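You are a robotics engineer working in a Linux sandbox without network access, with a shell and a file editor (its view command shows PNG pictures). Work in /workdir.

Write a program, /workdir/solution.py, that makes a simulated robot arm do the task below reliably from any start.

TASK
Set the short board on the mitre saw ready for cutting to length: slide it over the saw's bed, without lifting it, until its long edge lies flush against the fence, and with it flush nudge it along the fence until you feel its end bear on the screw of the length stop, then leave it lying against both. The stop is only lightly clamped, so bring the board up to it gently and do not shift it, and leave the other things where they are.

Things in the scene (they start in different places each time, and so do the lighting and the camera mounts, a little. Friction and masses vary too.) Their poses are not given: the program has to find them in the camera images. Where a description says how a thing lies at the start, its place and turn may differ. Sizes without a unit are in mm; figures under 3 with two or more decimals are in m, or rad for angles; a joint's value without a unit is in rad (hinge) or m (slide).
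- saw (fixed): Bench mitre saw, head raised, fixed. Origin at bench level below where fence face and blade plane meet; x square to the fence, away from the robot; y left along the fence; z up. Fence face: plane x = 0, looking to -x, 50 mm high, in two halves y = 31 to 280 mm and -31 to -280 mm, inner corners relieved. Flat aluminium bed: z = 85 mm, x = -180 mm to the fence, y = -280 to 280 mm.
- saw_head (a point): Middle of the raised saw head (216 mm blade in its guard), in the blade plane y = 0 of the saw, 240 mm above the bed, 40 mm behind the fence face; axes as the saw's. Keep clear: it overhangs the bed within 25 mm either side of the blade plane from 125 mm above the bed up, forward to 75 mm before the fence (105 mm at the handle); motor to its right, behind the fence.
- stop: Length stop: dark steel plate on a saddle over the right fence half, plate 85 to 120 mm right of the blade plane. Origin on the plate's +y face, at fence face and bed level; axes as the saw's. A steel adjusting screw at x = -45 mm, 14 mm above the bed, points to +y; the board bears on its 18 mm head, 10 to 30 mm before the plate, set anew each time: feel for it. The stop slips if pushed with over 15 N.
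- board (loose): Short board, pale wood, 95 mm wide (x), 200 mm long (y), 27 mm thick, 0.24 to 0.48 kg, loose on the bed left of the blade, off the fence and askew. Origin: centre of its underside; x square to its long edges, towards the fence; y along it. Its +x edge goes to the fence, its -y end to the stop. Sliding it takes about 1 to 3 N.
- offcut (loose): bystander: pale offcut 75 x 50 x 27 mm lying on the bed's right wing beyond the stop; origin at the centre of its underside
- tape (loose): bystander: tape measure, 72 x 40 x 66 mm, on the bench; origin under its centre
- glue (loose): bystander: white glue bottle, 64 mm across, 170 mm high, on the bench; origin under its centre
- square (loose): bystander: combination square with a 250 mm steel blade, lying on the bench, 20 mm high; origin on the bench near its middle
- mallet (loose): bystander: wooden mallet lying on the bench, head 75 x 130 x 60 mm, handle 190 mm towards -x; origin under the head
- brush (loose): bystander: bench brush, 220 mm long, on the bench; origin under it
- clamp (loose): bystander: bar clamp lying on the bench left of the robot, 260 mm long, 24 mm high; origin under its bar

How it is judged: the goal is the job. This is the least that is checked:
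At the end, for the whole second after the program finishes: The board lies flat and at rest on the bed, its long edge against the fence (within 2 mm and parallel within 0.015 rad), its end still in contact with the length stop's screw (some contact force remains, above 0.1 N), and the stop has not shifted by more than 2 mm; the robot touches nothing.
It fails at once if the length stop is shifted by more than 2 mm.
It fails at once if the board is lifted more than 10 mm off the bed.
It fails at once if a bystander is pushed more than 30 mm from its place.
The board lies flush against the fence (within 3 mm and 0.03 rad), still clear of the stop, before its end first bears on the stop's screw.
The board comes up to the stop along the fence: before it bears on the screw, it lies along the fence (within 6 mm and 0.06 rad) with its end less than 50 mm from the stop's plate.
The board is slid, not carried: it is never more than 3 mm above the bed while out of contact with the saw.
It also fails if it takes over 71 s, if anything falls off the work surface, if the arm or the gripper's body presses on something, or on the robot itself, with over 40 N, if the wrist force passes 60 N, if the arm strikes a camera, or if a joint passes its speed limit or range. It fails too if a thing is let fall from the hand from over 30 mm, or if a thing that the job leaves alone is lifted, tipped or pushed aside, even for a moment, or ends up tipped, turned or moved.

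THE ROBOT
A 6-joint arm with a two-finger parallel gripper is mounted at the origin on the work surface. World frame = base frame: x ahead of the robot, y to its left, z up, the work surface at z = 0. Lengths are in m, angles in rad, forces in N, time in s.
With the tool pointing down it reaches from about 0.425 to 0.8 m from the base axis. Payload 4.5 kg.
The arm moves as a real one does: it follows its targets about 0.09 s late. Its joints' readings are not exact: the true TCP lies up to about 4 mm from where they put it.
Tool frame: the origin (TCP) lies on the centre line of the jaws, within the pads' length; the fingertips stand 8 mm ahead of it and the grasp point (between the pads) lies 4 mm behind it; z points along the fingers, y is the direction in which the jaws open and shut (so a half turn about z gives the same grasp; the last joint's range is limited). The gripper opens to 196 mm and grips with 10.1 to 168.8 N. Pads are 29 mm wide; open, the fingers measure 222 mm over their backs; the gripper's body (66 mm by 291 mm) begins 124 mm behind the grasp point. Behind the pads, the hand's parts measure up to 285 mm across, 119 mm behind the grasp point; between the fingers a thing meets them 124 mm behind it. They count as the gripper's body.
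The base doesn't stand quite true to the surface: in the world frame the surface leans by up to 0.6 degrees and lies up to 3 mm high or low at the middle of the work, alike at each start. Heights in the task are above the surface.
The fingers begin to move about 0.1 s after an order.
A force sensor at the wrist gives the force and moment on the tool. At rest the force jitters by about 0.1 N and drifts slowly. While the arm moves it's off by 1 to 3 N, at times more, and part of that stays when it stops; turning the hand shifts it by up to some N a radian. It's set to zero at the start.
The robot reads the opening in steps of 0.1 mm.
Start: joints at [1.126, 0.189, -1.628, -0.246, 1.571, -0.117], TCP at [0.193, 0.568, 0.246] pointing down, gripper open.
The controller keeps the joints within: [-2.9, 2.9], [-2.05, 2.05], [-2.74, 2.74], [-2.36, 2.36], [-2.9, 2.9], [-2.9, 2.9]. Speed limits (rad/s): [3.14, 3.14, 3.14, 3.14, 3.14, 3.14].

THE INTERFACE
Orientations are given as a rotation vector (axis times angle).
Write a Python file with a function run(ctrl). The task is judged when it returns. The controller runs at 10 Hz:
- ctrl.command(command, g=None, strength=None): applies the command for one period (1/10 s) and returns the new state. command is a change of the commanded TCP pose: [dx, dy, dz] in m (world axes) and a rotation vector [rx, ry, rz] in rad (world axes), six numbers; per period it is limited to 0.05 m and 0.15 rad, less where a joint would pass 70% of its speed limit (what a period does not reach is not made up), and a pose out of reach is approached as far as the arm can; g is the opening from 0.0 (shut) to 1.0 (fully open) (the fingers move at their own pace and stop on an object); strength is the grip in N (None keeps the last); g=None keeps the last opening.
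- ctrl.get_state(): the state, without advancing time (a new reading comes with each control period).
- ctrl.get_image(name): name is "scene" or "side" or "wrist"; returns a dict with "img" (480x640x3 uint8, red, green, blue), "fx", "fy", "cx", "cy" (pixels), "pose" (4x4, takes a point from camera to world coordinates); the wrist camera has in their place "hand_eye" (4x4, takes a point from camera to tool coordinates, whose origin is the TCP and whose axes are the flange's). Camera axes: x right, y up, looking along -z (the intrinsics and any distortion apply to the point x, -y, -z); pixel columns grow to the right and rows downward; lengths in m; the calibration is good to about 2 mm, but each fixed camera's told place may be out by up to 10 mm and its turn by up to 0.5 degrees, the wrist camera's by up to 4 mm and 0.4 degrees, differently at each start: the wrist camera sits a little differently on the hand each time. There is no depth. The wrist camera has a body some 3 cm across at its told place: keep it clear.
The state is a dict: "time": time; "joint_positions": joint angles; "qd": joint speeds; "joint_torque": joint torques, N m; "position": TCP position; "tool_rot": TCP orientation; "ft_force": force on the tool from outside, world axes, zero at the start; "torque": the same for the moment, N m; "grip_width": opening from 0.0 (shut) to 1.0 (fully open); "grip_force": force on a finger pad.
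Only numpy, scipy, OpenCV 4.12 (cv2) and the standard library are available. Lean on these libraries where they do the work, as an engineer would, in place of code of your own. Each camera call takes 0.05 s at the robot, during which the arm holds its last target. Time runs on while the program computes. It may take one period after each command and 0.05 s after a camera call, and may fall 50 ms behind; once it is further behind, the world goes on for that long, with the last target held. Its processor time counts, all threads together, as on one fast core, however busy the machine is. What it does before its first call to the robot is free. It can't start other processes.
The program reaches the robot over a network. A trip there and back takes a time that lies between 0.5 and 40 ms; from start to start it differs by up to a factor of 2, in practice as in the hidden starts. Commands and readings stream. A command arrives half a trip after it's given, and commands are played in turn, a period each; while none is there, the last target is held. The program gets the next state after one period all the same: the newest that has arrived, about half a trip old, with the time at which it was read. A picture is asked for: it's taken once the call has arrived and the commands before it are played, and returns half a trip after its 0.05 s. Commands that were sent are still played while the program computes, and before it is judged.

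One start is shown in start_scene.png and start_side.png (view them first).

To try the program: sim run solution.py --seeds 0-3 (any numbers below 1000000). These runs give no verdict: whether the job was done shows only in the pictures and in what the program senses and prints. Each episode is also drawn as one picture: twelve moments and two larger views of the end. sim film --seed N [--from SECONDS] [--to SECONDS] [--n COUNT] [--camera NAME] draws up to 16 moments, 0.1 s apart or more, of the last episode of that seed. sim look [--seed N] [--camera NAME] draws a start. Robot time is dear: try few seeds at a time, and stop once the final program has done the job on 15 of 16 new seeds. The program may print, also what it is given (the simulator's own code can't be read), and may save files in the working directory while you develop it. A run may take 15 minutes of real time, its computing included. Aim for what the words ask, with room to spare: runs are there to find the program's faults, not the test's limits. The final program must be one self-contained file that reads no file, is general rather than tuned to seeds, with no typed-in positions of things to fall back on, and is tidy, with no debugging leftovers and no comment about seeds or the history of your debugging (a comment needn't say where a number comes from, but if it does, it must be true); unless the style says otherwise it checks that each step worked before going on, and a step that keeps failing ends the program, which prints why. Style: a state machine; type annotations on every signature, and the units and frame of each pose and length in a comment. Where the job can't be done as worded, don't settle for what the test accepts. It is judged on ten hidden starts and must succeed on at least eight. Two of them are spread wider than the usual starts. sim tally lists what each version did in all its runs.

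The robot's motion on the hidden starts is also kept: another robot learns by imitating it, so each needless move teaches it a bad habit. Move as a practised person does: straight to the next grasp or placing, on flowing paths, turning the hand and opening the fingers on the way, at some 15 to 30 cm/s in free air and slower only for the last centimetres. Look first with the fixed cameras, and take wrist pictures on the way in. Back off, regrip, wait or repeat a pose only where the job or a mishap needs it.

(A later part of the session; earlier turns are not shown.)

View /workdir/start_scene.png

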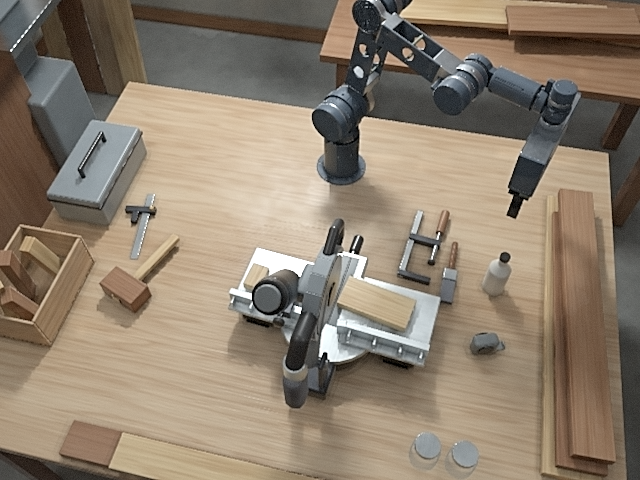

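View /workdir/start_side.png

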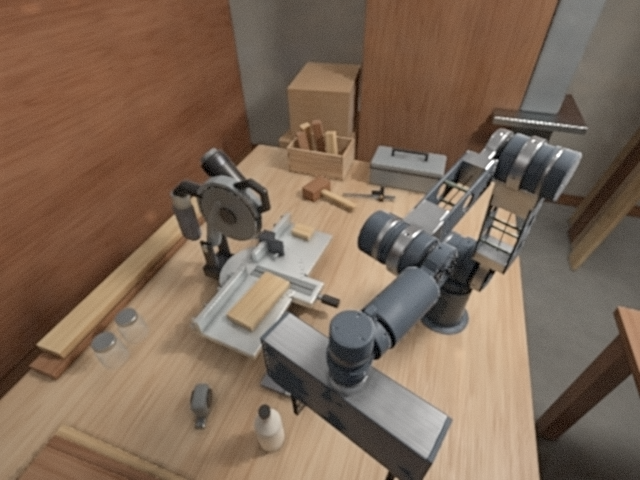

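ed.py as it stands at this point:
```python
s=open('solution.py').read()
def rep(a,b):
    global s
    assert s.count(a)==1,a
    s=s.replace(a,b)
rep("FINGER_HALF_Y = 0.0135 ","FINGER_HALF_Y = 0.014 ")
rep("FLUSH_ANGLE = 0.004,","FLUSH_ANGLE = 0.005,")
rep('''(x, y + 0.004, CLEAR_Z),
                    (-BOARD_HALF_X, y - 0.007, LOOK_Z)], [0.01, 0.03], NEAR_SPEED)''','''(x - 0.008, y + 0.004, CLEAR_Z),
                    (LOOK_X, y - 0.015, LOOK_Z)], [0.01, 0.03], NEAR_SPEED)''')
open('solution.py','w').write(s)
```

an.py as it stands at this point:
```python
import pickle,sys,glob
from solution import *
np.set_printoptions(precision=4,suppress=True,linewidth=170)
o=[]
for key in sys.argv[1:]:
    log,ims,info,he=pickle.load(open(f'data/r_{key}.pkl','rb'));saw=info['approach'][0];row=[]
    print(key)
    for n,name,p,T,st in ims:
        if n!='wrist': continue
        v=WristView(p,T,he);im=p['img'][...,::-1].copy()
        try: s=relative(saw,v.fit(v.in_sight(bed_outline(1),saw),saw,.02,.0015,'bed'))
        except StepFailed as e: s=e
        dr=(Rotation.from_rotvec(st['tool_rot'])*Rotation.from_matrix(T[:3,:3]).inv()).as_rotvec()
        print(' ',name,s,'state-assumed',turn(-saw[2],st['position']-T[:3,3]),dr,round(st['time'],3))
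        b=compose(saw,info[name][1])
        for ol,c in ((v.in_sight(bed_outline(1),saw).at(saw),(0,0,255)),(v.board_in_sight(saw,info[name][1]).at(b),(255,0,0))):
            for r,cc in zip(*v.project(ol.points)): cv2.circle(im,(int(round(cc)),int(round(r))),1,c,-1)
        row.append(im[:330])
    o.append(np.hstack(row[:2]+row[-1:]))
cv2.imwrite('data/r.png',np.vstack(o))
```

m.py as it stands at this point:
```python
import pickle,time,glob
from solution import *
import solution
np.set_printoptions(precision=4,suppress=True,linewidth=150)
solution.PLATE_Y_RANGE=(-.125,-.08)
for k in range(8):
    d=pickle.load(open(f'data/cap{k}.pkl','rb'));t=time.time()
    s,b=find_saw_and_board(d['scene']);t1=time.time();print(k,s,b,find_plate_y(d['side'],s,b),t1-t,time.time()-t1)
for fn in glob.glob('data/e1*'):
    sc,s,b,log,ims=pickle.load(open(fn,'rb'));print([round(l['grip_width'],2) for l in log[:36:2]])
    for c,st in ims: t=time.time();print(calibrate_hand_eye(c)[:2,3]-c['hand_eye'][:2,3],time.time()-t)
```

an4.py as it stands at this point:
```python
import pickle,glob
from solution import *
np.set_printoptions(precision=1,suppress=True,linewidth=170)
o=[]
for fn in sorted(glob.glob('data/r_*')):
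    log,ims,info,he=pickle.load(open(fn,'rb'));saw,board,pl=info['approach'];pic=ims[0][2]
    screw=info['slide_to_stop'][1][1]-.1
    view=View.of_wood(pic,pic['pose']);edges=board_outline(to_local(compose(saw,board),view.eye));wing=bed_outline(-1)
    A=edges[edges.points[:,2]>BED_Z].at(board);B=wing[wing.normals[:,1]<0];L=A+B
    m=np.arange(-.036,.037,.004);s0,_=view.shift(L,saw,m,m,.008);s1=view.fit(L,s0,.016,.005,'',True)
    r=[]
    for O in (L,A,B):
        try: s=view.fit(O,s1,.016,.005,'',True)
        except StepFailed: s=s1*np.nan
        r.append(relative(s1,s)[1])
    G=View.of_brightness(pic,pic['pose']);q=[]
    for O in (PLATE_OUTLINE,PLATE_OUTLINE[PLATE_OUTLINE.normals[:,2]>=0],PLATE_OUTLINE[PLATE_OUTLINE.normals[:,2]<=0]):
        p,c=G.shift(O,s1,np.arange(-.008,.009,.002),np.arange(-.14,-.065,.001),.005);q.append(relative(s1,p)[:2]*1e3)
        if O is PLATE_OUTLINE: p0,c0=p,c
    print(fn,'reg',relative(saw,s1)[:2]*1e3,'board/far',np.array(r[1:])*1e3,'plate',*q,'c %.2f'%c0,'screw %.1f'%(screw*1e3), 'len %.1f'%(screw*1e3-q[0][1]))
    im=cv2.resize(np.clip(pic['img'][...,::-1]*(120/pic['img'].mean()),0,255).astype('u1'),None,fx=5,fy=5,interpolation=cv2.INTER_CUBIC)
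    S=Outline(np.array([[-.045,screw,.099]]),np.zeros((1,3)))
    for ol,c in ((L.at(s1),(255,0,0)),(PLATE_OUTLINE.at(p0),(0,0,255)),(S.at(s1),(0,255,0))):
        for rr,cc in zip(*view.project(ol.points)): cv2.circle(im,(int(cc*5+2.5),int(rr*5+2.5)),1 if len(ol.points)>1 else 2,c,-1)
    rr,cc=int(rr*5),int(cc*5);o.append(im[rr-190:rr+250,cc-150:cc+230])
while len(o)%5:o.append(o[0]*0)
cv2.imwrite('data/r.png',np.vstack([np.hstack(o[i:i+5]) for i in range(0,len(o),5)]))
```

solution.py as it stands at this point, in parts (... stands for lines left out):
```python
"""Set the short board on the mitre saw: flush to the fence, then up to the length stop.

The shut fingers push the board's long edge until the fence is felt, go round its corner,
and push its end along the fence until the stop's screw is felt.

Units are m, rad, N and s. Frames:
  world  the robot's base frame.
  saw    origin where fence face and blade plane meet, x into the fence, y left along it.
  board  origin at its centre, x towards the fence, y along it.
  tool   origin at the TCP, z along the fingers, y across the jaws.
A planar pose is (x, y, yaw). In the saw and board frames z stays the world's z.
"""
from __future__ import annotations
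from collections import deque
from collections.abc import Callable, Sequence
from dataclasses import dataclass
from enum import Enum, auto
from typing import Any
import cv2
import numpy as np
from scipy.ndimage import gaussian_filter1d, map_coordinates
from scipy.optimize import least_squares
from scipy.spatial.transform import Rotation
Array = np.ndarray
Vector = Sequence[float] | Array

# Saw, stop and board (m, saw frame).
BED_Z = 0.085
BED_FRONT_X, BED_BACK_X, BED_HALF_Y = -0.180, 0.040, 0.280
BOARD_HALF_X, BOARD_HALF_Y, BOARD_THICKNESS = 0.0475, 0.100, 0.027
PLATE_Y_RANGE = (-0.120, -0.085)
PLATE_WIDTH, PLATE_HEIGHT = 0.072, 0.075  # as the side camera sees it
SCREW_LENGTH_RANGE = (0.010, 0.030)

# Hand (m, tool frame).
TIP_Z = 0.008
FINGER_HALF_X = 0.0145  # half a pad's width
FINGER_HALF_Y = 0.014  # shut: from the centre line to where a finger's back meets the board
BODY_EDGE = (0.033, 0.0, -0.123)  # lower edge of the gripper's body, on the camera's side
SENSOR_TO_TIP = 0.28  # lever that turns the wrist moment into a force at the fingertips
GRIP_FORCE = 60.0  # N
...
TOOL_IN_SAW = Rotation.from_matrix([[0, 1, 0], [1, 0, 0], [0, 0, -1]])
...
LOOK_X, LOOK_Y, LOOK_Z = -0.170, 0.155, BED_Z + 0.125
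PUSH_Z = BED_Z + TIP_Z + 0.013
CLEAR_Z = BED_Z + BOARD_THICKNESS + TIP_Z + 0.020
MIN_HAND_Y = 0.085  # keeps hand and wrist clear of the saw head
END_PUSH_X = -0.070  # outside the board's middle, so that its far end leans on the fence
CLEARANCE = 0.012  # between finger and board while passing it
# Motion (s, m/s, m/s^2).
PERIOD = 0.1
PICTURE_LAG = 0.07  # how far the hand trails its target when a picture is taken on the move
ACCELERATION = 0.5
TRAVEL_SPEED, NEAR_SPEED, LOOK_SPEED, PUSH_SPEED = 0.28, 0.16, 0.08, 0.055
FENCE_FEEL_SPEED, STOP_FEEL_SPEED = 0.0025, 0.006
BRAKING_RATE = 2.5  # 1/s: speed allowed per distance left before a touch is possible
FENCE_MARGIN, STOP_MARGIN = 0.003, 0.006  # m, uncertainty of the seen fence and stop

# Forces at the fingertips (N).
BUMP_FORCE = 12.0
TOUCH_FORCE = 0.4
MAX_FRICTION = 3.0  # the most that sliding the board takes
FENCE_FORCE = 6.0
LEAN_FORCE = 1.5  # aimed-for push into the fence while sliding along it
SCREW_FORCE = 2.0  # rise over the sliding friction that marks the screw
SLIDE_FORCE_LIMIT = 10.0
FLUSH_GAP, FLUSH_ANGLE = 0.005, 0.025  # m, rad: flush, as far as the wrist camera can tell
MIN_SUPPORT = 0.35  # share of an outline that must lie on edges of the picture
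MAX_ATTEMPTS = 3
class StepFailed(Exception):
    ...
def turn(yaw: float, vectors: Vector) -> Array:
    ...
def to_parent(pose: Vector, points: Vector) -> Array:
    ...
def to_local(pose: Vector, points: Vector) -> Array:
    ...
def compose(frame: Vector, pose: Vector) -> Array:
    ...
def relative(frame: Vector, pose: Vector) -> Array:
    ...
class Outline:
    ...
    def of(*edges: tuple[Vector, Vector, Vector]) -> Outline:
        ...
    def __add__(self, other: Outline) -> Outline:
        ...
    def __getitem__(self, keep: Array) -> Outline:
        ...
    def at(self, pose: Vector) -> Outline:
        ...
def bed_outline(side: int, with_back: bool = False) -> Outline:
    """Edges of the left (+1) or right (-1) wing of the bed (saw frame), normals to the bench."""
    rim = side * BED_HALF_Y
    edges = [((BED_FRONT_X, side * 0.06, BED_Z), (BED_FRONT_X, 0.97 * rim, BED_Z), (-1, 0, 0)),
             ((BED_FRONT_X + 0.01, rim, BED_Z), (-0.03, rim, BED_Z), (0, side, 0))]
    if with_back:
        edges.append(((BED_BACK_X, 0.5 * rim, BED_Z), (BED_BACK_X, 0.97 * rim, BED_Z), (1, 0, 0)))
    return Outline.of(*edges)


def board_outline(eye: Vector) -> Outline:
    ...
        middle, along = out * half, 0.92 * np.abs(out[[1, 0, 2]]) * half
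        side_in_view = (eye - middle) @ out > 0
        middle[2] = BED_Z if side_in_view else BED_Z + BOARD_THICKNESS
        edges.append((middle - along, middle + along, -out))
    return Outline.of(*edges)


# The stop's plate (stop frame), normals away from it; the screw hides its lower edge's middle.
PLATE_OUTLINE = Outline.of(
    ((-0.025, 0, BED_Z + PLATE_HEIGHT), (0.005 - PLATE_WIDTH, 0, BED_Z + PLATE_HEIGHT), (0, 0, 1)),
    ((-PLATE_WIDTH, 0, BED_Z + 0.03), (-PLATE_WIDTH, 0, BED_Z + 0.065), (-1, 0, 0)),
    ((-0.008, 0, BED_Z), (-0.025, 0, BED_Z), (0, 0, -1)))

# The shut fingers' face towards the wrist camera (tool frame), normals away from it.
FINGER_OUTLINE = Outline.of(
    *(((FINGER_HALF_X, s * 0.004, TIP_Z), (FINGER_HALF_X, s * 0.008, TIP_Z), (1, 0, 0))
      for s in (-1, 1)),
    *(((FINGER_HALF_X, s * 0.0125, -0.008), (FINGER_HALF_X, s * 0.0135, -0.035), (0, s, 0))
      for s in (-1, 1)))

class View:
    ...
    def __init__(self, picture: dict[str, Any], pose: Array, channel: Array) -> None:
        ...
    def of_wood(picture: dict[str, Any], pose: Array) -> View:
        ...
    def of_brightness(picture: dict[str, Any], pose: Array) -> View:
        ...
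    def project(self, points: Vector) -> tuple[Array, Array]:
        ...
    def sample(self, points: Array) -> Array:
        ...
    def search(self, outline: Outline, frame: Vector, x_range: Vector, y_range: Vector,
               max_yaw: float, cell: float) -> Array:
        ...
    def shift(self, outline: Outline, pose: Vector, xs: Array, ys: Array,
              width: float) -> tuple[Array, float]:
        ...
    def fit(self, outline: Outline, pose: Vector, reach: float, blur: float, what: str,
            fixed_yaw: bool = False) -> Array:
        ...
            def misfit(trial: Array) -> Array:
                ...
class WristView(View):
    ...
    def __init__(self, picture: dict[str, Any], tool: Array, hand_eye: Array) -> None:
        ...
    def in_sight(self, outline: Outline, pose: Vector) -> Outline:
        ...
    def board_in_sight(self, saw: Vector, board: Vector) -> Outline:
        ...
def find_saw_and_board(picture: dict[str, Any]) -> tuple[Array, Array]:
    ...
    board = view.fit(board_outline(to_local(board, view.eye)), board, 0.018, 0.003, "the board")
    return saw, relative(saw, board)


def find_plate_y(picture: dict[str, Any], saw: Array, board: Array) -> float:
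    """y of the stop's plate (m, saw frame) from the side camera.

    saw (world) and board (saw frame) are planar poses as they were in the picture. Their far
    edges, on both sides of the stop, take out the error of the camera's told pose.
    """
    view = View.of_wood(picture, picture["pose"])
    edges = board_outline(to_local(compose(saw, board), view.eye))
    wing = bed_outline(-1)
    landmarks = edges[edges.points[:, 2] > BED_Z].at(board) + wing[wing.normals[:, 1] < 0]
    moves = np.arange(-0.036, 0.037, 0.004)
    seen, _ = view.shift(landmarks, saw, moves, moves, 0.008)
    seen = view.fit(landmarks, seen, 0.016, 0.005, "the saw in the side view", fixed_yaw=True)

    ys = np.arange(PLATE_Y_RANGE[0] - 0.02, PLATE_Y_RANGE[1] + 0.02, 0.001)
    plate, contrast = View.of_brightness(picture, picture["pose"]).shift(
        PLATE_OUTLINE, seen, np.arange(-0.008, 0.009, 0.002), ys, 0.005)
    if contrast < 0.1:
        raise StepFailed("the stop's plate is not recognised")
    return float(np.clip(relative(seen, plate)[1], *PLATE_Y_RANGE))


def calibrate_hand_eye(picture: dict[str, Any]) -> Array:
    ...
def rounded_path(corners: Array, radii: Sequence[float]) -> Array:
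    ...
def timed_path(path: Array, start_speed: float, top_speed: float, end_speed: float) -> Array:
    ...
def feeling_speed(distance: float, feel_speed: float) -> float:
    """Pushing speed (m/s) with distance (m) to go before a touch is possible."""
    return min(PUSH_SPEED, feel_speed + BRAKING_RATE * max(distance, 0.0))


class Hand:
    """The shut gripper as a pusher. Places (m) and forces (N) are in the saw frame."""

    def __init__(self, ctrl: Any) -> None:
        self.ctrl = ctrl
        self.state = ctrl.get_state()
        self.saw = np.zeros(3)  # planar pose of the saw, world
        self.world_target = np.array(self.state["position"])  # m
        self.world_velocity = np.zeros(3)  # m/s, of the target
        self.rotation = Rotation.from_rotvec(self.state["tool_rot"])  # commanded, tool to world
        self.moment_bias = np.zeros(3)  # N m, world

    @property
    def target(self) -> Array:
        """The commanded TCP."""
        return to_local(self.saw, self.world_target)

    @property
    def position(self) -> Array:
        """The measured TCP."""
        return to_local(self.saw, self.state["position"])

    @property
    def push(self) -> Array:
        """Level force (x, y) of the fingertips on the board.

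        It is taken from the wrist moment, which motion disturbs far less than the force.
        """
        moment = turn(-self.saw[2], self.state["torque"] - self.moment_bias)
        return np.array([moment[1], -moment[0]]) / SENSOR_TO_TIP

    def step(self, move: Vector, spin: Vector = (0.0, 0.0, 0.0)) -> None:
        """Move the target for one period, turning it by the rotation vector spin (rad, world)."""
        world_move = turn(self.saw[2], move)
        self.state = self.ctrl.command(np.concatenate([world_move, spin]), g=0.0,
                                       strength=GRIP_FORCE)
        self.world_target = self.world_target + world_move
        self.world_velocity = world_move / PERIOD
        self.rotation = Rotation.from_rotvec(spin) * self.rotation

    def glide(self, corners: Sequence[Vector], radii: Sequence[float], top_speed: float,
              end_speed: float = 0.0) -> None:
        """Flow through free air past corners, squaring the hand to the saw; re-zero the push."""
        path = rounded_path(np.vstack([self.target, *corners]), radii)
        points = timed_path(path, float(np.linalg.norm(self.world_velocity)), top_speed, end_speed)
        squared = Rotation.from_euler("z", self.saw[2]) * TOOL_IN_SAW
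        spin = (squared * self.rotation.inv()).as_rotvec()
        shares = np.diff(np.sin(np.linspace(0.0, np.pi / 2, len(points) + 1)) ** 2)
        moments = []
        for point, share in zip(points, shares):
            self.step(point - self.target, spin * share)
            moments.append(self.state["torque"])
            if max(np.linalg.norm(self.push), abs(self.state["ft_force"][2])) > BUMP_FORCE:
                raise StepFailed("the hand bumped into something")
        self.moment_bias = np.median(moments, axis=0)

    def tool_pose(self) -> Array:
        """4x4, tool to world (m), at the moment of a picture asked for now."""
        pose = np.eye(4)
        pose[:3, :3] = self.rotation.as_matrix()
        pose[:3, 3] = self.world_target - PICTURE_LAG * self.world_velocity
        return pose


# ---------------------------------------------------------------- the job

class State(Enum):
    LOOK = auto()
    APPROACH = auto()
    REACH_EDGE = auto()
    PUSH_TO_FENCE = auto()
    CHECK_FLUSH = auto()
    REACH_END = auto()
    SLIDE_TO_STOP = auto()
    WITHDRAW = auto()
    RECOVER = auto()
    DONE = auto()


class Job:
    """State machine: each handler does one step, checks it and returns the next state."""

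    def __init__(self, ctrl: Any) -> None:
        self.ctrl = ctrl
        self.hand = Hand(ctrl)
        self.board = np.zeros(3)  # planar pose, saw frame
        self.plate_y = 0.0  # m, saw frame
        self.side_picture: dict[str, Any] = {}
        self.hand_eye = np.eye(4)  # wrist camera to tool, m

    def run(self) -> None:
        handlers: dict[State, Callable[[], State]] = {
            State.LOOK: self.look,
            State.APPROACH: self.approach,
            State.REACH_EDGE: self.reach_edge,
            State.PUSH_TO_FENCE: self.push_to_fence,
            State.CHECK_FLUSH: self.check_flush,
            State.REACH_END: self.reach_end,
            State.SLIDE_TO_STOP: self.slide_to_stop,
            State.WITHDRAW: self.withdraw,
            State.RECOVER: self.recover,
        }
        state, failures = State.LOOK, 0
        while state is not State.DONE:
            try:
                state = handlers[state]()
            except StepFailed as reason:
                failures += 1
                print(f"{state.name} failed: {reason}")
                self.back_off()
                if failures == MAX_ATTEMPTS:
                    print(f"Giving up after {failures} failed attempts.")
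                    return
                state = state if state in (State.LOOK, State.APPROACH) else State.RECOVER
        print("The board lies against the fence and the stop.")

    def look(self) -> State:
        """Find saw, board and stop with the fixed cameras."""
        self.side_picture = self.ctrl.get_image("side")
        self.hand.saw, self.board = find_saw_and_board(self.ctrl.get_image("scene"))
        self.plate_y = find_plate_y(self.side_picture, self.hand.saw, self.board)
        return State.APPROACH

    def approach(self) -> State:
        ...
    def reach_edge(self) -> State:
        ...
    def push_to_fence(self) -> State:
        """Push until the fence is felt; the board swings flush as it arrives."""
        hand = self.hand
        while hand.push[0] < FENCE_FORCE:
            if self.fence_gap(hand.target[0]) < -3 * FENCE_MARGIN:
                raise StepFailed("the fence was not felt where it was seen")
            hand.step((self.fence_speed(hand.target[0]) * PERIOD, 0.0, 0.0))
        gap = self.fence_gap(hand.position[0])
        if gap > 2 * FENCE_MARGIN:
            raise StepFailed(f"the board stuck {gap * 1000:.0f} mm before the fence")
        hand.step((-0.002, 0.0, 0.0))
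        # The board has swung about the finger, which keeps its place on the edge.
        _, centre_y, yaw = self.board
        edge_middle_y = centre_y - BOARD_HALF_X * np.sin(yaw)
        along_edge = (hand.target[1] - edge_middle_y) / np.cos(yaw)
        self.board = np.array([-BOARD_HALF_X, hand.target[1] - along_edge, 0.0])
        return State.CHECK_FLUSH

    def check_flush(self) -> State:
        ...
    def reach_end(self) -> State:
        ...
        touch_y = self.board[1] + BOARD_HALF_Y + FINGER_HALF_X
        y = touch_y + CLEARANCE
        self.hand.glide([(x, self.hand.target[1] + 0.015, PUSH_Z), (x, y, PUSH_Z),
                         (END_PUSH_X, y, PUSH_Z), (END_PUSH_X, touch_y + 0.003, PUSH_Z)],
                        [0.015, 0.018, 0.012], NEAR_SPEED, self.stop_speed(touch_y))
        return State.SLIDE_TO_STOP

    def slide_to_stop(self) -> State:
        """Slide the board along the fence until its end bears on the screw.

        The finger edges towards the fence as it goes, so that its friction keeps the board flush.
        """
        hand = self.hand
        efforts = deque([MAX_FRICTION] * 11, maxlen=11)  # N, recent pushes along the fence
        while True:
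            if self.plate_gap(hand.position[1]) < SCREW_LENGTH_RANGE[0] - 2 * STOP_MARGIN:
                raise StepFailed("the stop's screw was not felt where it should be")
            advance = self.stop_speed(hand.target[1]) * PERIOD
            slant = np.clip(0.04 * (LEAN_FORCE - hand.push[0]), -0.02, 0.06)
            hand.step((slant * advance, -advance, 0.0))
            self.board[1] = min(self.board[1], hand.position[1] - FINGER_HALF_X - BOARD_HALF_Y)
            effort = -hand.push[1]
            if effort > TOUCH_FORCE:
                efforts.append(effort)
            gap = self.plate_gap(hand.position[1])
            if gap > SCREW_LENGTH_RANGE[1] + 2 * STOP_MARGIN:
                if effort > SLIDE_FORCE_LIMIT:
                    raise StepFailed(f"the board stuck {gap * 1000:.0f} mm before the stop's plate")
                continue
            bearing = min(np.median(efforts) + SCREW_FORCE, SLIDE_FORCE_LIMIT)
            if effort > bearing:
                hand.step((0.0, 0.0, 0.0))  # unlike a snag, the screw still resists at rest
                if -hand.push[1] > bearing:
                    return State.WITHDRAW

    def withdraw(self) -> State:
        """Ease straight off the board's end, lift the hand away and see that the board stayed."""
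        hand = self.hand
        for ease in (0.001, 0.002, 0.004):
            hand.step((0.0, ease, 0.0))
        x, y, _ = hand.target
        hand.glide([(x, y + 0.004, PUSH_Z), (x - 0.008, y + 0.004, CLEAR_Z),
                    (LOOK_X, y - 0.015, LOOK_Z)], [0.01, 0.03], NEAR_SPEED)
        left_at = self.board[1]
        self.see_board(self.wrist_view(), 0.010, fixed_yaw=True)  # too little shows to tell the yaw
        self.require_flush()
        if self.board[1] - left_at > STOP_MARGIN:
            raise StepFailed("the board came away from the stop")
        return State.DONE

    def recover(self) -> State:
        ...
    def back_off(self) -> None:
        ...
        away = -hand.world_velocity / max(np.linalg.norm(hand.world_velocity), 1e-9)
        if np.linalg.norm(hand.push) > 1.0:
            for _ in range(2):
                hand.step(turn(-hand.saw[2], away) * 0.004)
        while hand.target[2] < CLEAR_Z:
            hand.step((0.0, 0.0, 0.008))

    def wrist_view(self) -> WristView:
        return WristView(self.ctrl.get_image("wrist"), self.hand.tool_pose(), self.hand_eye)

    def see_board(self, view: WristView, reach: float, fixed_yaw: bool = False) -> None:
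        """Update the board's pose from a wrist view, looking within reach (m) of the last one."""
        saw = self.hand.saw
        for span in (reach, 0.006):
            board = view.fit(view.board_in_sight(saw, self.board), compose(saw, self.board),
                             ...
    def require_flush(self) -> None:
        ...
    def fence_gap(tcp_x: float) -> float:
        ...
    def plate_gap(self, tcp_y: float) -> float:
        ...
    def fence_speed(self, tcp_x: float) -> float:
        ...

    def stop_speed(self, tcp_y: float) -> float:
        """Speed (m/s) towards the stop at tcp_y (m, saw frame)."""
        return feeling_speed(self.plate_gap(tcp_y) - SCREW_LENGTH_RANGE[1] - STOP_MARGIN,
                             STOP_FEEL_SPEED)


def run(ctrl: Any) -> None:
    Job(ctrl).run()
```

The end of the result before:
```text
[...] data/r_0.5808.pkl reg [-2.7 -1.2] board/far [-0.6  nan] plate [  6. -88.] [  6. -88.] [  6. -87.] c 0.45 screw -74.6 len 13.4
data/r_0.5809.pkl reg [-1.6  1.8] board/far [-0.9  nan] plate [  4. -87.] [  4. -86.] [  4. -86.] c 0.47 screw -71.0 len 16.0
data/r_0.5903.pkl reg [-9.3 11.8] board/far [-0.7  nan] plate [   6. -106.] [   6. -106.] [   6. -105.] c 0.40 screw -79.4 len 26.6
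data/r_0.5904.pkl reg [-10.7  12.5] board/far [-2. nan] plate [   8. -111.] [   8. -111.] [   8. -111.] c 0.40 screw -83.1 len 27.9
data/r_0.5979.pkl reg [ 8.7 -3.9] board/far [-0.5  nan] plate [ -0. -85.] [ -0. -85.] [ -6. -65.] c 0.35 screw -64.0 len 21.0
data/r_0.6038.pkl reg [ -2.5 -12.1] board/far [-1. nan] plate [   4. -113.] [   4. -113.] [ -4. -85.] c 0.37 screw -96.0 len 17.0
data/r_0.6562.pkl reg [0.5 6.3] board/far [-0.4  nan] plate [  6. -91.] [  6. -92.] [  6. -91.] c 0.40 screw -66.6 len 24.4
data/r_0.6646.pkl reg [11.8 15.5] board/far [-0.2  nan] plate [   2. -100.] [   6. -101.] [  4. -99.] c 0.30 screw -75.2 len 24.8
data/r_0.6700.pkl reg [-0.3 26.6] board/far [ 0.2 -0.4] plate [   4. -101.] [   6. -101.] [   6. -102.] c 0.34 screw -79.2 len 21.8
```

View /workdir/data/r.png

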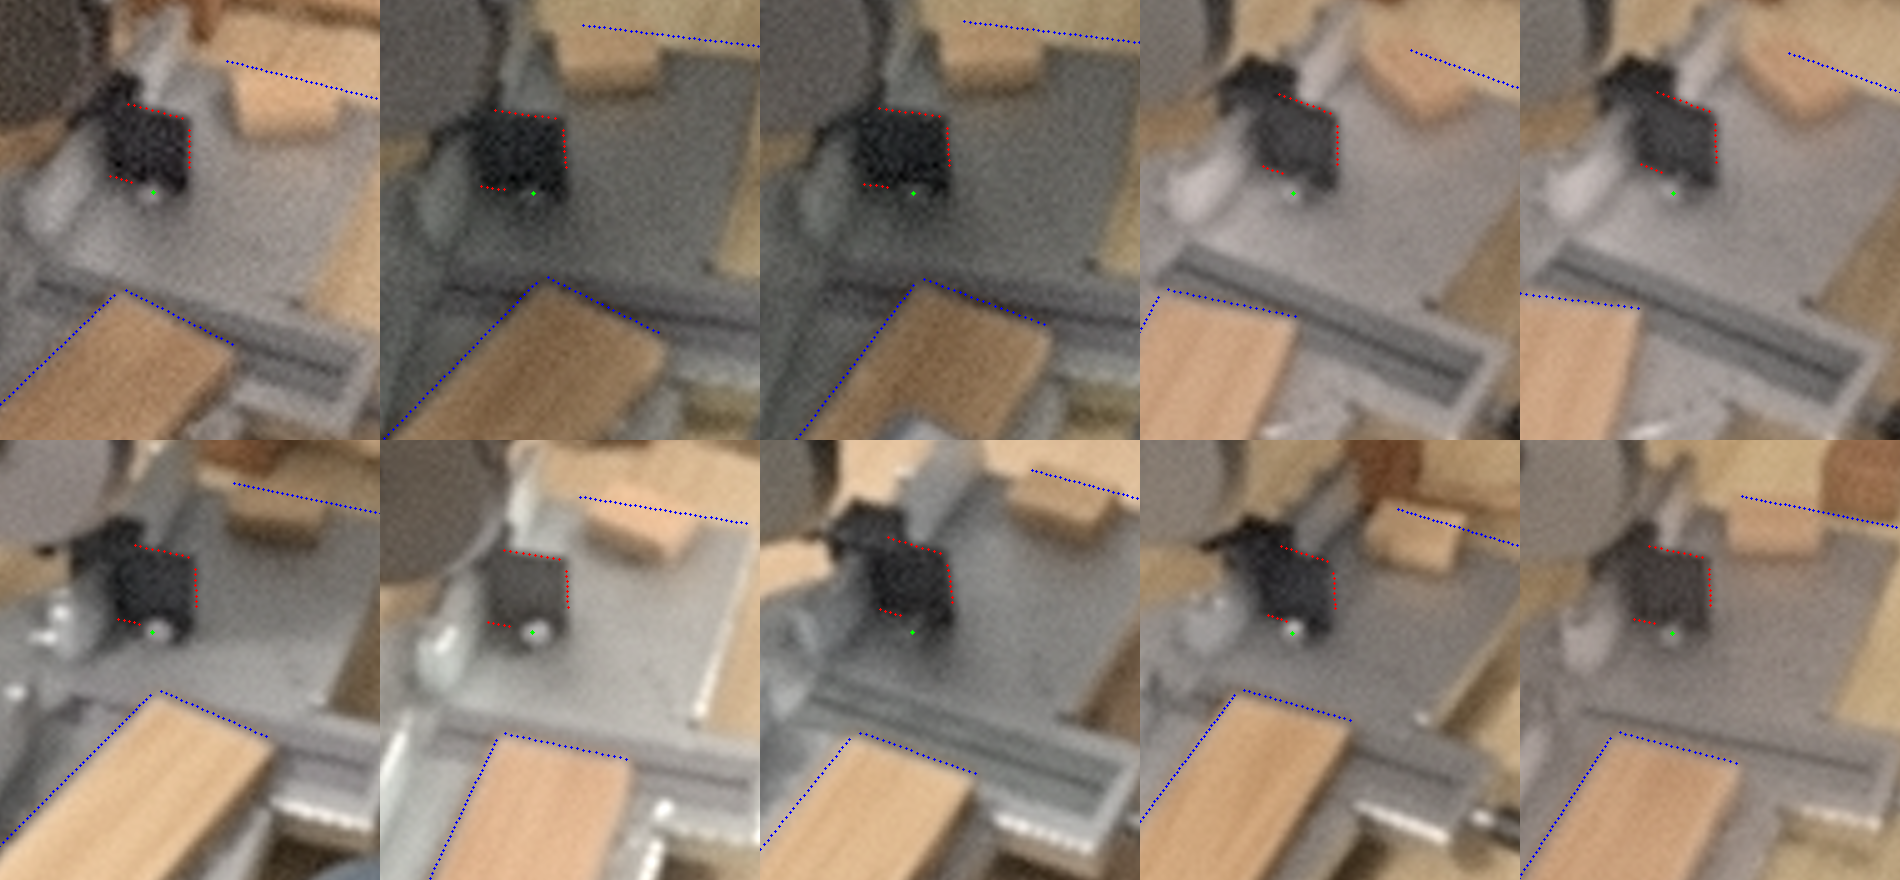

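```bash
cd /workdir; cat > ed.py <<'E'
s=open('solution.py').read()
def rep(a,b):
    global s
    assert s.count(a)==1,a
    s=s.replace(a,b)
rep("= 0.072, 0.075","= 0.067, 0.075")
rep("STOP_MARGIN = 0.003, 0.006","STOP_MARGIN = 0.003, 0.008")
rep('''    saw (world) and board (saw frame) are planar poses as they were in the picture. Their far
    edges, on both sides of the stop, take out the error of the camera's told pose.
''','''    saw (world) and board (saw frame) are planar poses as they were in the picture. Measuring
    from the board's top edges takes out the error of the camera's told pose.
''')
rep('''    edges = board_outline(to_local(compose(saw, board), view.eye))
    wing = bed_outline(-1)
    landmarks = edges[edges.points[:, 2] > BED_Z].at(board) + wing[wing.normals[:, 1] < 0]
    moves = np.arange(-0.036, 0.037, 0.004)
    seen, _ = view.shift(landmarks, saw, moves, moves, 0.008)
    seen = view.fit(landmarks, seen, 0.016, 0.005, "the saw in the side view", fixed_yaw=True)
''','''    edges = board_outline(to_local(compose(saw, board), view.eye)).at(board)
    moves = np.arange(-0.048, 0.049, 0.004)
    seen, _ = view.shift(edges, saw, moves, moves, 0.008)
    seen = view.fit(edges[edges.points[:, 2] > BED_Z], seen, 0.016, 0.005,
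                    "the board in the side view", fixed_yaw=True)
''')
rep("if self.plate_gap(hand.position[1]) < SCREW_LENGTH_RANGE[0] - 2 * STOP_MARGIN:","if self.plate_gap(hand.target[1]) < SCREW_LENGTH_RANGE[0] - 2 * STOP_MARGIN:")
rep("if self.board[1] - left_at > STOP_MARGIN:","if self.board[1] - left_at > FLUSH_GAP:")
rep('''                if -hand.push[1] > bearing:
''','''                if -hand.push[1] > bearing:
                    print(f"Felt the screw {gap * 1000:.0f} mm before the stop's plate, "
                          f"pushing with {-hand.push[1]:.1f} N.")
''')
rep('''        print("The board lies against the fence and the stop.")''','''        print("The board lies against the fence and the stop.")''')
rep('''        hand.step((-0.002, 0.0, 0.0))
''','''        hand.step((-0.002, 0.0, 0.0))  # take the load off at once: the arm is stiff this way
''')
rep("# The stop's plate (stop frame), normals away from it; the screw hides its lower edge's middle.","# The stop's plate (m, saw frame, placed at y = 0), normals away from it; without the screw.")
rep("wrist camera (tool frame)","wrist camera (m, tool frame)")
rep("wing of the bed (saw frame), normals to the bench.","wing of the bed (m, saw frame), normals outwards.")
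rep("Units are m, rad, N and s. Frames:","Units are m, rad, N and s throughout. Frames:")
rep('''    """State machine: each handler does one step, checks it and returns the next state."""
''','''    """State machine: each handler does one step, checks it and returns the next state.

    All places and lengths in the handlers are in m, in the saw frame.
    """
''')
rep('''        """Find saw, board and stop with the fixed cameras."""''','''        """Find saw, board and stop with the fixed cameras."""''')
rep('''    def wrist_view(self) -> WristView:
''','''    def wrist_view(self) -> WristView:
        """Take a wrist picture."""
''')
rep('''    def run(self) -> None:
''','''    def run(self) -> None:
        """Go through the states; a failed step is tried again, up to MAX_ATTEMPTS in all."""
''')
rep('''def run(ctrl: Any) -> None:
''','''def run(ctrl: Any) -> None:
    """Do the job with the robot's controller."""
''')
open('solution.py','w').write(s)
E
python3 ed.py; cat > m.py <<'E'
import pickle,glob
from solution import *
for fn in sorted(glob.glob('data/r_*')):
    log,ims,info,he=pickle.load(open(fn,'rb'));saw,board,pl=info['approach']
    p=find_plate_y(ims[0][2],saw,board);print(fn,round(pl,4),round(p,4),round(find_plate_y(ims[0][2],*info['look'][:2]),4),'len %.1f'%((info['slide_to_stop'][1][1]-.1-p)*1e3))
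for k in range(8):
    d=pickle.load(open(f'data/cap{k}.pkl','rb'));print(round(find_plate_y(d['side'],*find_saw_and_board(d['scene'])),3),end=' ')
E
python3 m.py; awk 'length>101' solution.py; sim run solution.py --seeds 100-107 | grep -v drawn
```

```text
data/r_0.5743.pkl -0.115 -0.115 -0.12 len 18.8
data/r_0.5808.pkl -0.088 -0.087 -0.09 len 12.4
data/r_0.5809.pkl -0.087 -0.086 -0.091 len 15.0
data/r_0.5903.pkl -0.106 -0.106 -0.111 len 26.6
data/r_0.5904.pkl -0.111 -0.108 -0.113 len 24.9
data/r_0.5979.pkl -0.085 -0.085 -0.085 len 21.0
data/r_0.6038.pkl -0.113 -0.111 -0.113 len 15.0
data/r_0.6562.pkl -0.091 -0.091 -0.092 len 24.4
data/r_0.6646.pkl -0.1 -0.101 -0.106 len 25.8
data/r_0.6700.pkl -0.101 -0.101 -0.106 len 21.8
-0.085 -0.105 -0.091 -0.111 -0.104 -0.085 -0.12 -0.092 seed 100: ran (18.09 s, 0.09 s of it while the program computed)
  peaks (forces smoothed over 0.04 s; joint_speed as a share of its limit): {'wrist_N': 13.42, 'joint_speed': 0.21}
  printed:
    Felt the screw 21 mm before the stop's plate, pushing with 6.1 N.
    The board lies against the fence and the stop.
seed 101: ran (16.67 s, 0.09 s of it while the program computed)
  peaks (forces smoothed over 0.04 s; joint_speed as a share of its limit): {'wrist_N': 17.6, 'joint_speed': 0.29}
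  printed:
    Felt the screw 22 mm before the stop's plate, pushing with 4.9 N.
    The board lies against the fence and the stop.
seed 102: ran (19.22 s, 0.08 s of it while the program computed)
  peaks (forces smoothed over 0.04 s; joint_speed as a share of its limit): {'wrist_N': 15.39, 'joint_speed': 0.24}
  printed:
    Felt the screw 8 mm before the stop's plate, pushing with 5.7 N.
    The board lies against the fence and the stop.
seed 103: ran (20.97 s, 0.08 s of it while the program computed)
  peaks (forces smoothed over 0.04 s; joint_speed as a share of its limit): {'wrist_N': 15.97, 'joint_speed': 0.28}
  printed:
    Felt the screw 1 mm before the stop's plate, pushing with 4.9 N.
    The board lies against the fence and the stop.
seed 104: ran (17.15 s, 0.08 s of it while the program computed)
  peaks (forces smoothed over 0.04 s; joint_speed as a share of its limit): {'wrist_N': 16.84, 'joint_speed': 0.22}
  printed:
    Felt the screw 17 mm before the stop's plate, pushing with 6.3 N.
    The board lies against the fence and the stop.
seed 105: ran (19.15 s, 0.09 s of it while the program computed)
  peaks (forces smoothed over 0.04 s; joint_speed as a share of its limit): {'wrist_N': 14.4, 'joint_speed': 0.27}
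  printed:
    Felt the screw 9 mm before the stop's plate, pushing with 5.0 N.
    The board lies against the fence and the stop.
seed 106: ran (19.6 s, 0.1 s of it while the program computed)
  peaks (forces smoothed over 0.04 s; joint_speed as a share of its limit): {'wrist_N': 14.48, 'joint_speed': 0.25}
  printed:
    Felt the screw 12 mm before the stop's plate, pushing with 5.2 N.
    The board lies against the fence and the stop.
seed 107: ran (20.0 s, 0.09 s of it while the program computed)
  peaks (forces smoothed over 0.04 s; joint_speed as a share of its limit): {'wrist_N': 13.42, 'joint_speed': 0.28}
  printed:
    Felt the screw 9 mm before the stop's plate, pushing with 5.0 N.
    The board lies against the fence and the stop.
8 run
```

```bash
cd /workdir; mkdir -p data/old; mv data/r_* data/old/; cat solution.py wrap.txt > dev.py; sim run dev.py --seeds 102-103 | grep -v drawn; sim run dev.py --seeds 107 | grep -v drawn
python3 - <<'E'
s=open('an4.py').read()
s=s.replace("L=A+B","L=A").replace("view.shift(L,saw","view.shift(edges.at(board),saw").replace("rr-190:rr+250,cc-150:cc+230","rr-190:rr+560,cc-330:cc+270").replace("len(o)%5","len(o)%3").replace("i+5","i+3").replace("len(o),5)","len(o),3)")
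open('an4.py','w').write(s)
E
python3 an4.py; cp data/r.png data/r2.png; python3 an.py $(ls data/r_* | sed 's/.*r_//;s/.pkl//')
```

View /workdir/data/r2.png

View /workdir/data/r.png

```text
seed 102: ran (19.02 s, 0.18 s of it while the program computed)
  peaks (forces smoothed over 0.04 s; joint_speed as a share of its limit): {'wrist_N': 14.1, 'joint_speed': 0.24}
  printed:
    look t=0.0  saw [ 0.6476 -0.0617 -0.0463] board [-0.0943  0.129  -0.1652] plate -0.1 he 
    approach t=2.8  saw [ 0.6465 -0.0752 -0.0694] board [-0.093   0.1327 -0.1492] plate -0.097 he [-0.0024  0.0007]
    push_to_fence t=6.9  gap mm 0.0 push [ 1.3  1.3  1.4  3.   8.3 10.2]
    check_flush t=6.9  [-0.0484  0.1388 -0.0008]
    Felt the screw 10 mm before the stop's plate, pushing with 5.7 N.
    slide_to_stop t=15.9  screw mm 10.2 board y 0.0132 phi 0.05 along [1.  1.1 1.1 1.  1.2 3.7 5.7] lean [1.1 1.2 1.1 1.  1.1 1.  0.8]
    withdraw t=17.6  [-0.0489  0.0123 -0.0008]
    The board lies against the fence and the stop.
    saved 0.6476
seed 103: ran (21.02 s, 0.13 s of it while the program computed)
  peaks (forces smoothed over 0.04 s; joint_speed as a share of its limit): {'wrist_N': 15.04, 'joint_speed': 0.28}
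  printed:
    look t=0.0  saw [ 0.6458 -0.1027  0.1087] board [-0.1064  0.1352 -0.0167] plate -0.104 he 
    approach t=3.0  saw [ 0.6387 -0.1012  0.0886] board [-0.1058  0.1372 -0.0415] plate -0.101 he [ 0.0016 -0.0018]
    push_to_fence t=7.4  gap mm -0.2 push [1.2 1.2 1.1 3.  8.8 9.7]
    check_flush t=7.4  [-0.0472  0.1394 -0.009 ]
    Felt the screw 1 mm before the stop's plate, pushing with 5.1 N.
    slide_to_stop t=17.8  screw mm 1.4 board y 0.0005 phi -0.20 along [1.  1.  1.  1.1 1.1 3.6 5.1] lean [0.9 0.8 0.8 1.  1.1 3.  4. ]
    withdraw t=19.6  [-0.0504 -0.0006 -0.009 ]
    The board lies against the fence and the stop.
    saved 0.6458
2 run
seed 107: ran (20.11 s, 0.2 s of it while the program computed)
  peaks (forces smoothed over 0.04 s; joint_speed as a share of its limit): {'wrist_N': 13.17, 'joint_speed': 0.28}
  printed:
    look t=0.0  saw [ 0.6289 -0.0686  0.0716] board [-0.1014  0.1488  0.1763] plate -0.101 he 
    approach t=2.8  saw [ 0.6167 -0.0702  0.057 ] board [-0.1029  0.1515  0.167 ] plate -0.098 he [-0.0009 -0.0009]
    push_to_fence t=7.8  gap mm -1.7 push [1.  1.  1.1 1.3 7.4 8.5]
    check_flush t=7.8  [-0.0476  0.1429 -0.002 ]
    Felt the screw 9 mm before the stop's plate, pushing with 5.0 N.
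    slide_to_stop t=16.9  screw mm 9.5 board y 0.0115 phi -0.09 along [0.7 0.7 0.7 0.7 0.7 3.4 5. ] lean [0.7 0.8 0.8 0.8 0.8 2.6 3.7]
    withdraw t=18.7  [-0.0498  0.0121 -0.002 ]
    The board lies against the fence and the stop.
    saved 0.6289
1 run
data/r_0.6289.pkl reg [7.3 8.3] board/far [-1.  -4.1] plate [ -0. -98.] [ -0. -98.] [ -0. -98.] c 0.46 screw -88.5 len 9.5
data/r_0.6458.pkl reg [-1.4  4.4] board/far [-0. nan] plate [   2. -101.] [ -0. -99.] [   2. -103.] c 0.51 screw -99.5 len 1.5
data/r_0.6476.pkl reg [  2.1 -13.3] board/far [0.  4.1] plate [  2. -97.] [ -0. -95.] [ -8. -76.] c 0.38 screw -86.8 len 10.2
0.6289
  approach [0.0002 0.0001 0.0007] state-assumed [-0.     -0.0044 -0.0013] [ 0.     -0.0014 -0.0007] 2.883
  check_flush [0.0032 0.0002 0.0023] state-assumed [-0.0008  0.0003 -0.0001] [ 0.001   0.0014 -0.    ] 7.917
  withdraw [ 0.0002 -0.      0.0033] state-assumed [-0.0004  0.      0.0017] [ 0.0004 -0.0015  0.0001] 18.8
0.6458
  approach [0.     0.     0.0002] state-assumed [-0.     -0.0043 -0.0013] [-0.0001 -0.0012 -0.0007] 3.058
  check_flush [0.0017 0.0009 0.0003] state-assumed [-0.0008  0.0003 -0.0002] [ 0.001   0.0016 -0.0001] 7.442
  withdraw [0.0006 0.     0.0041] state-assumed [-0.0003 -0.      0.0015] [ 0.0004 -0.0013 -0.    ] 19.717
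0.6476
  approach [0.0001 0.0001 0.0004] state-assumed [ 0.     -0.004  -0.0014] [ 0.0003 -0.0007 -0.0006] 2.875
  check_flush [0.0032 0.     0.0006] state-assumed [-0.0006  0.0001 -0.    ] [0.0009 0.001  0.    ] 7.008
  withdraw [-0.0011  0.     -0.0058] state-assumed [-0.0005  0.0003  0.0018] [ 0.0006 -0.0016  0.0002] 17.7
```

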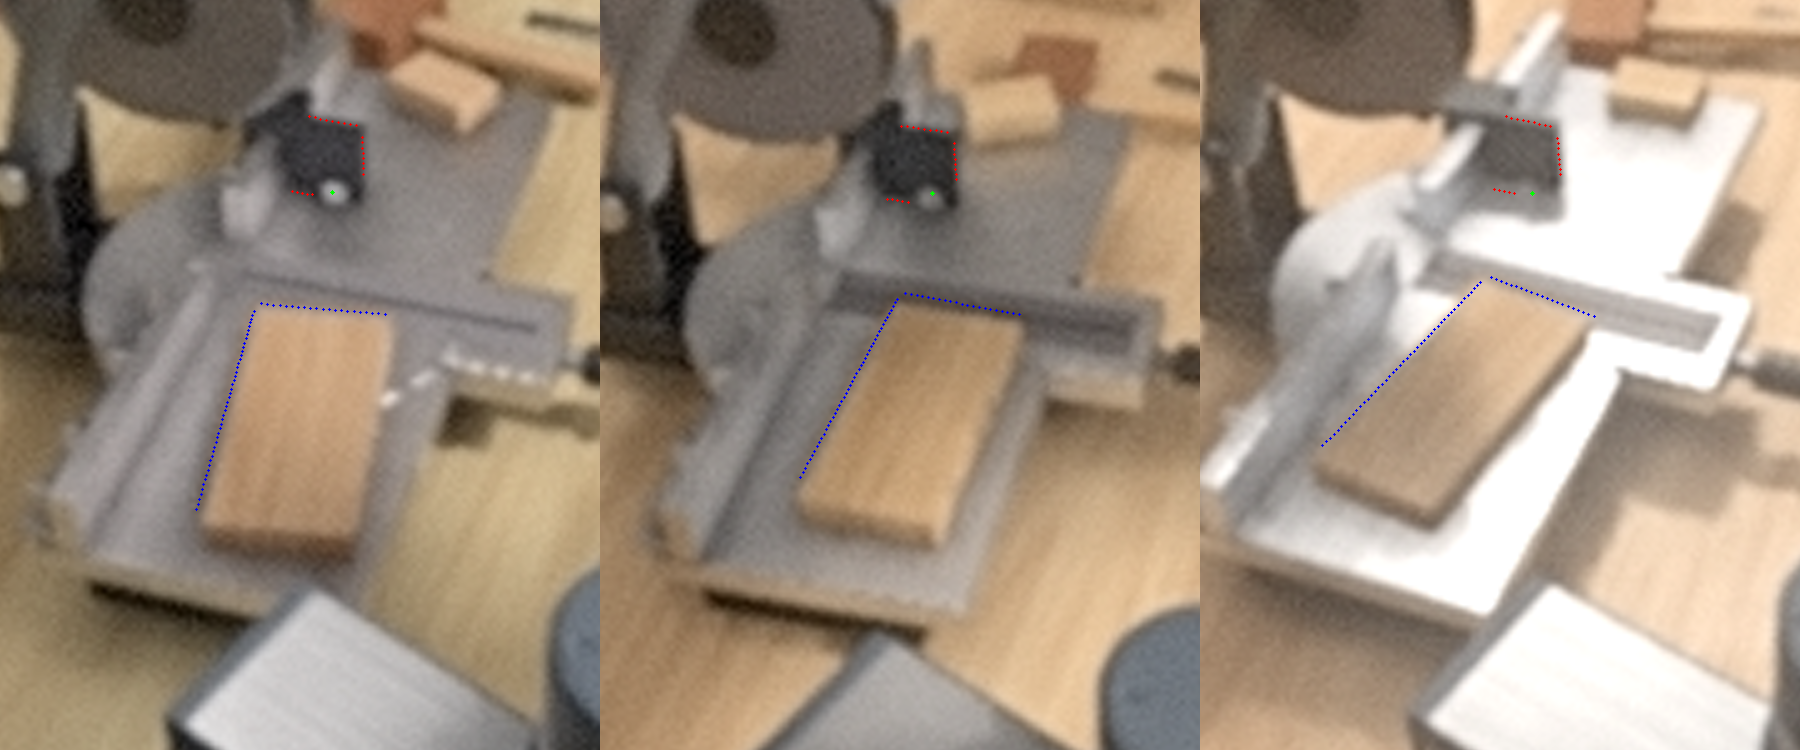

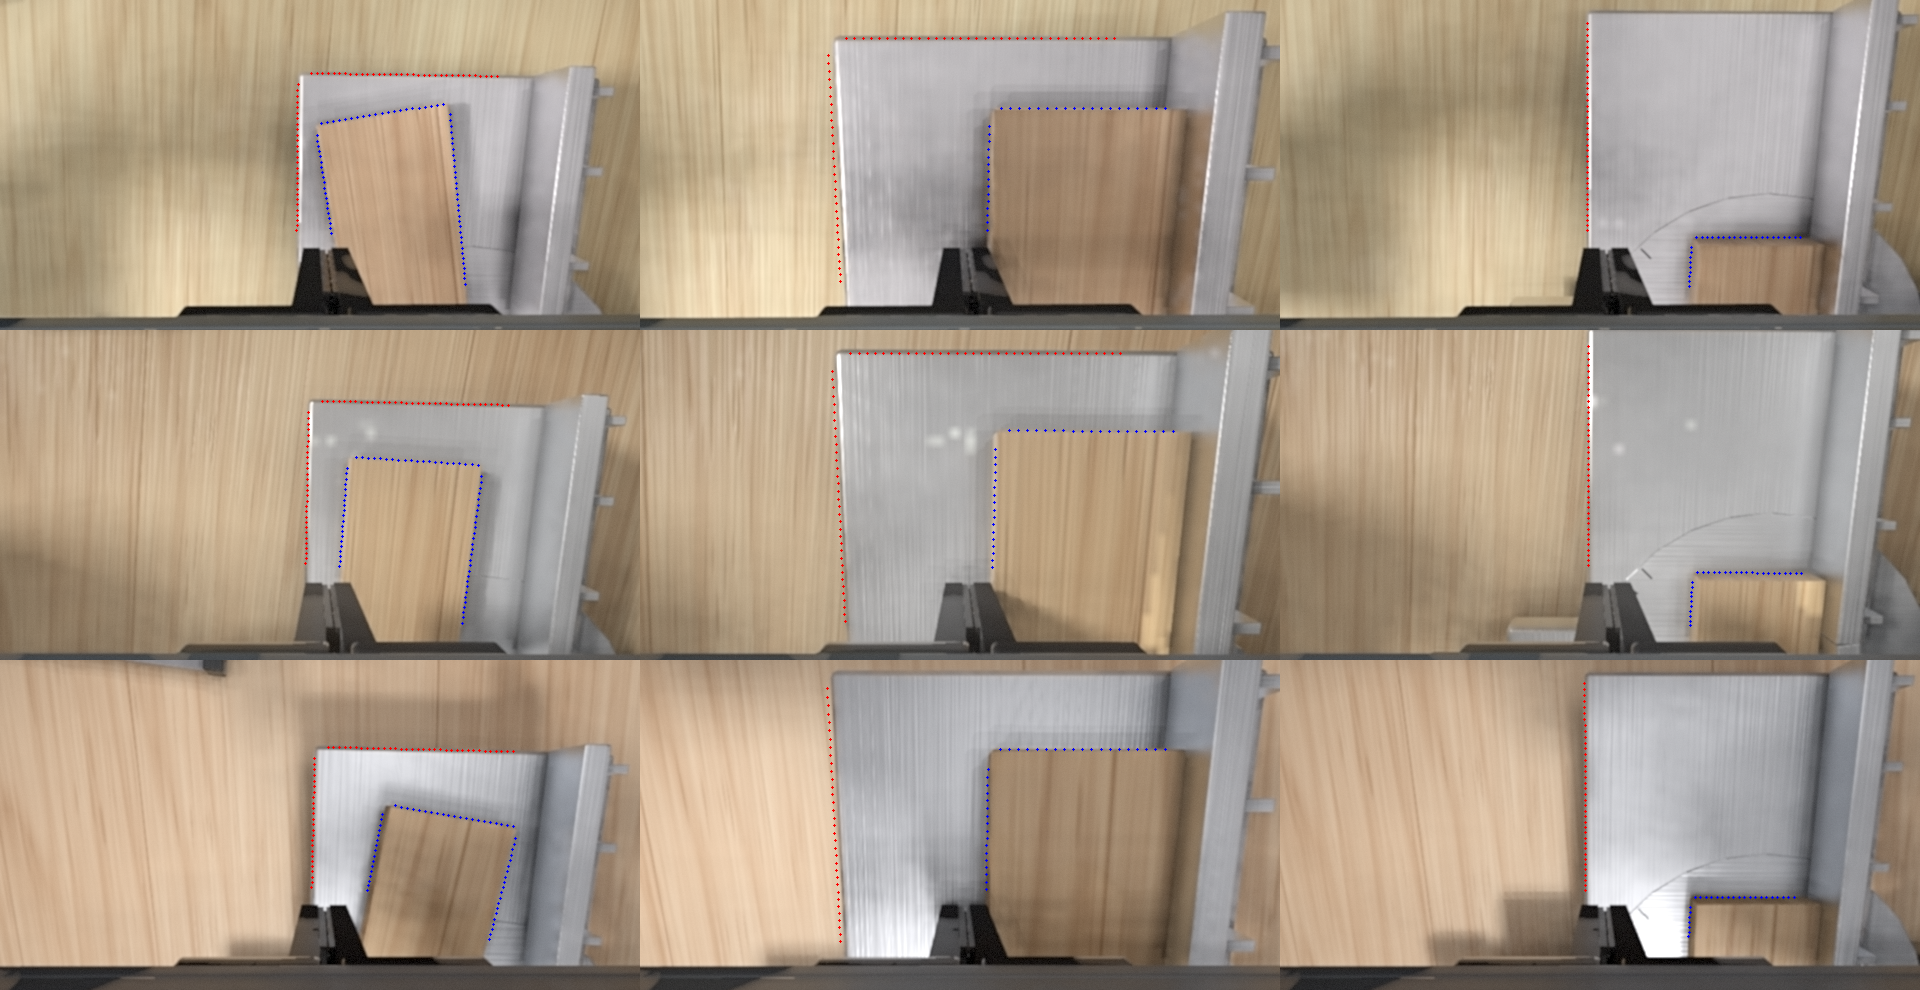

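```bash
cd /workdir; cat > m.py <<'E'
import pickle,glob
from solution import *
np.set_printoptions(precision=1,suppress=True,linewidth=170)
def lin(pic):
    red,_,blue=cv2.split(cv2.GaussianBlur(pic["img"].astype(np.float32),(0,0),.7))
    return View(pic,pic['pose'],(red-blue)/np.mean(red+blue))
for fn in sorted(glob.glob('data/r_*')+glob.glob('data/old/r_*')):
    log,ims,info,he=pickle.load(open(fn,'rb'));saw,board,pl=info['approach'];pic=ims[0][2];screw=info['slide_to_stop'][1][1]-.1
    out=[];G=View.of_brightness(pic,pic['pose'])
    for view,top in ((View.of_wood(pic,pic['pose']),1),(lin(pic),1),(lin(pic),0)):
        e=board_outline(to_local(compose(saw,board),view.eye)).at(board);m=np.arange(-.048,.049,.004)
        s,_=view.shift(e,saw,m,m,.008);s=view.fit(e[e.points[:,2]>BED_Z] if top else e,s,.016,.005,'',True)
        p,c=G.shift(PLATE_OUTLINE,s,np.arange(-.008,.009,.002),np.arange(-.14,-.065,.001),.005);p=relative(s,p)
        a=np.linspace(0,6.28,16,endpoint=False);n=np.c_[np.cos(a),0*a,np.sin(a)];O=Outline(n*.009+[-.045,screw,.099],-n)
        q,c=G.shift(O,s,np.arange(-.008,.009,.001),np.arange(-.014,.014,.001),.005)
        out.append('plate %6.1f dx %3.0f len %5.1f blob %4.0f (%.2f) |'%(p[1]*1e3,p[0]*1e3,(screw-p[1])*1e3,relative(s,q)[1]*1e3,c))
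    print(fn[-10:],*out)
E
python3 m.py
```

```text
0.5743.pkl plate -115.0 dx   2 len  18.8 blob   -0 (0.38) | plate -119.0 dx   2 len  22.8 blob   -4 (0.38) | plate -117.0 dx  -0 len  20.8 blob   -3 (0.38) |
0.5808.pkl plate  -87.0 dx   0 len  12.4 blob    1 (0.35) | plate  -93.0 dx   2 len  18.4 blob   -5 (0.35) | plate  -91.0 dx   2 len  16.4 blob   -3 (0.35) |
0.5809.pkl plate  -86.0 dx  -0 len  15.0 blob   -1 (0.32) | plate  -93.0 dx   2 len  22.0 blob   -8 (0.32) | plate  -93.0 dx   2 len  22.0 blob   -7 (0.32) |
0.5903.pkl plate -106.0 dx   2 len  26.6 blob   -1 (0.21) | plate -110.0 dx   2 len  30.6 blob   -6 (0.21) | plate -109.0 dx   0 len  29.6 blob   -5 (0.21) |
0.5904.pkl plate -108.0 dx   0 len  24.9 blob   -0 (0.21) | plate -110.0 dx   2 len  26.9 blob   -3 (0.21) | plate -109.0 dx  -0 len  25.9 blob   -2 (0.21) |
0.5979.pkl plate  -84.0 dx  -4 len  20.0 blob   -5 (0.52) | plate  -91.0 dx  -0 len  27.0 blob  -11 (0.52) | plate  -90.0 dx  -2 len  26.0 blob  -12 (0.52) |
0.6038.pkl plate -111.0 dx  -2 len  15.0 blob   -2 (0.44) | plate -116.0 dx   2 len  20.0 blob   -6 (0.44) | plate -114.0 dx   0 len  18.0 blob   -5 (0.44) |
0.6562.pkl plate  -91.0 dx   2 len  24.4 blob  -11 (0.17) | plate  -96.0 dx   2 len  29.4 blob  -14 (0.17) | plate  -93.0 dx   0 len  26.4 blob  -13 (0.17) |
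0.6646.pkl plate -101.0 dx   0 len  25.8 blob   -7 (0.51) | plate -107.0 dx   2 len  31.8 blob  -13 (0.51) | plate -106.0 dx  -2 len  30.8 blob  -12 (0.51) |
0.6700.pkl plate -101.0 dx  -0 len  21.8 blob    1 (0.27) | plate -103.0 dx   2 len  23.8 blob   -1 (0.27) | plate  -97.0 dx  -0 len  17.8 blob    4 (0.27) |
0.6289.pkl plate  -98.0 dx  -0 len   9.5 blob   -3 (0.56) | plate -100.0 dx   4 len  11.5 blob   -4 (0.56) | plate  -98.0 dx   2 len   9.5 blob   -3 (0.56) |
0.6458.pkl plate -101.0 dx   2 len   1.5 blob    5 (0.43) | plate -109.0 dx   2 len   9.5 blob   -4 (0.43) | plate -107.0 dx   2 len   7.5 blob   -2 (0.43) |
0.6476.pkl plate  -97.0 dx   2 len  10.2 blob   -3 (0.10) | plate -100.0 dx  -0 len  13.2 blob   -6 (0.10) | plate  -96.0 dx  -6 len   9.2 blob   -3 (0.10) |
```

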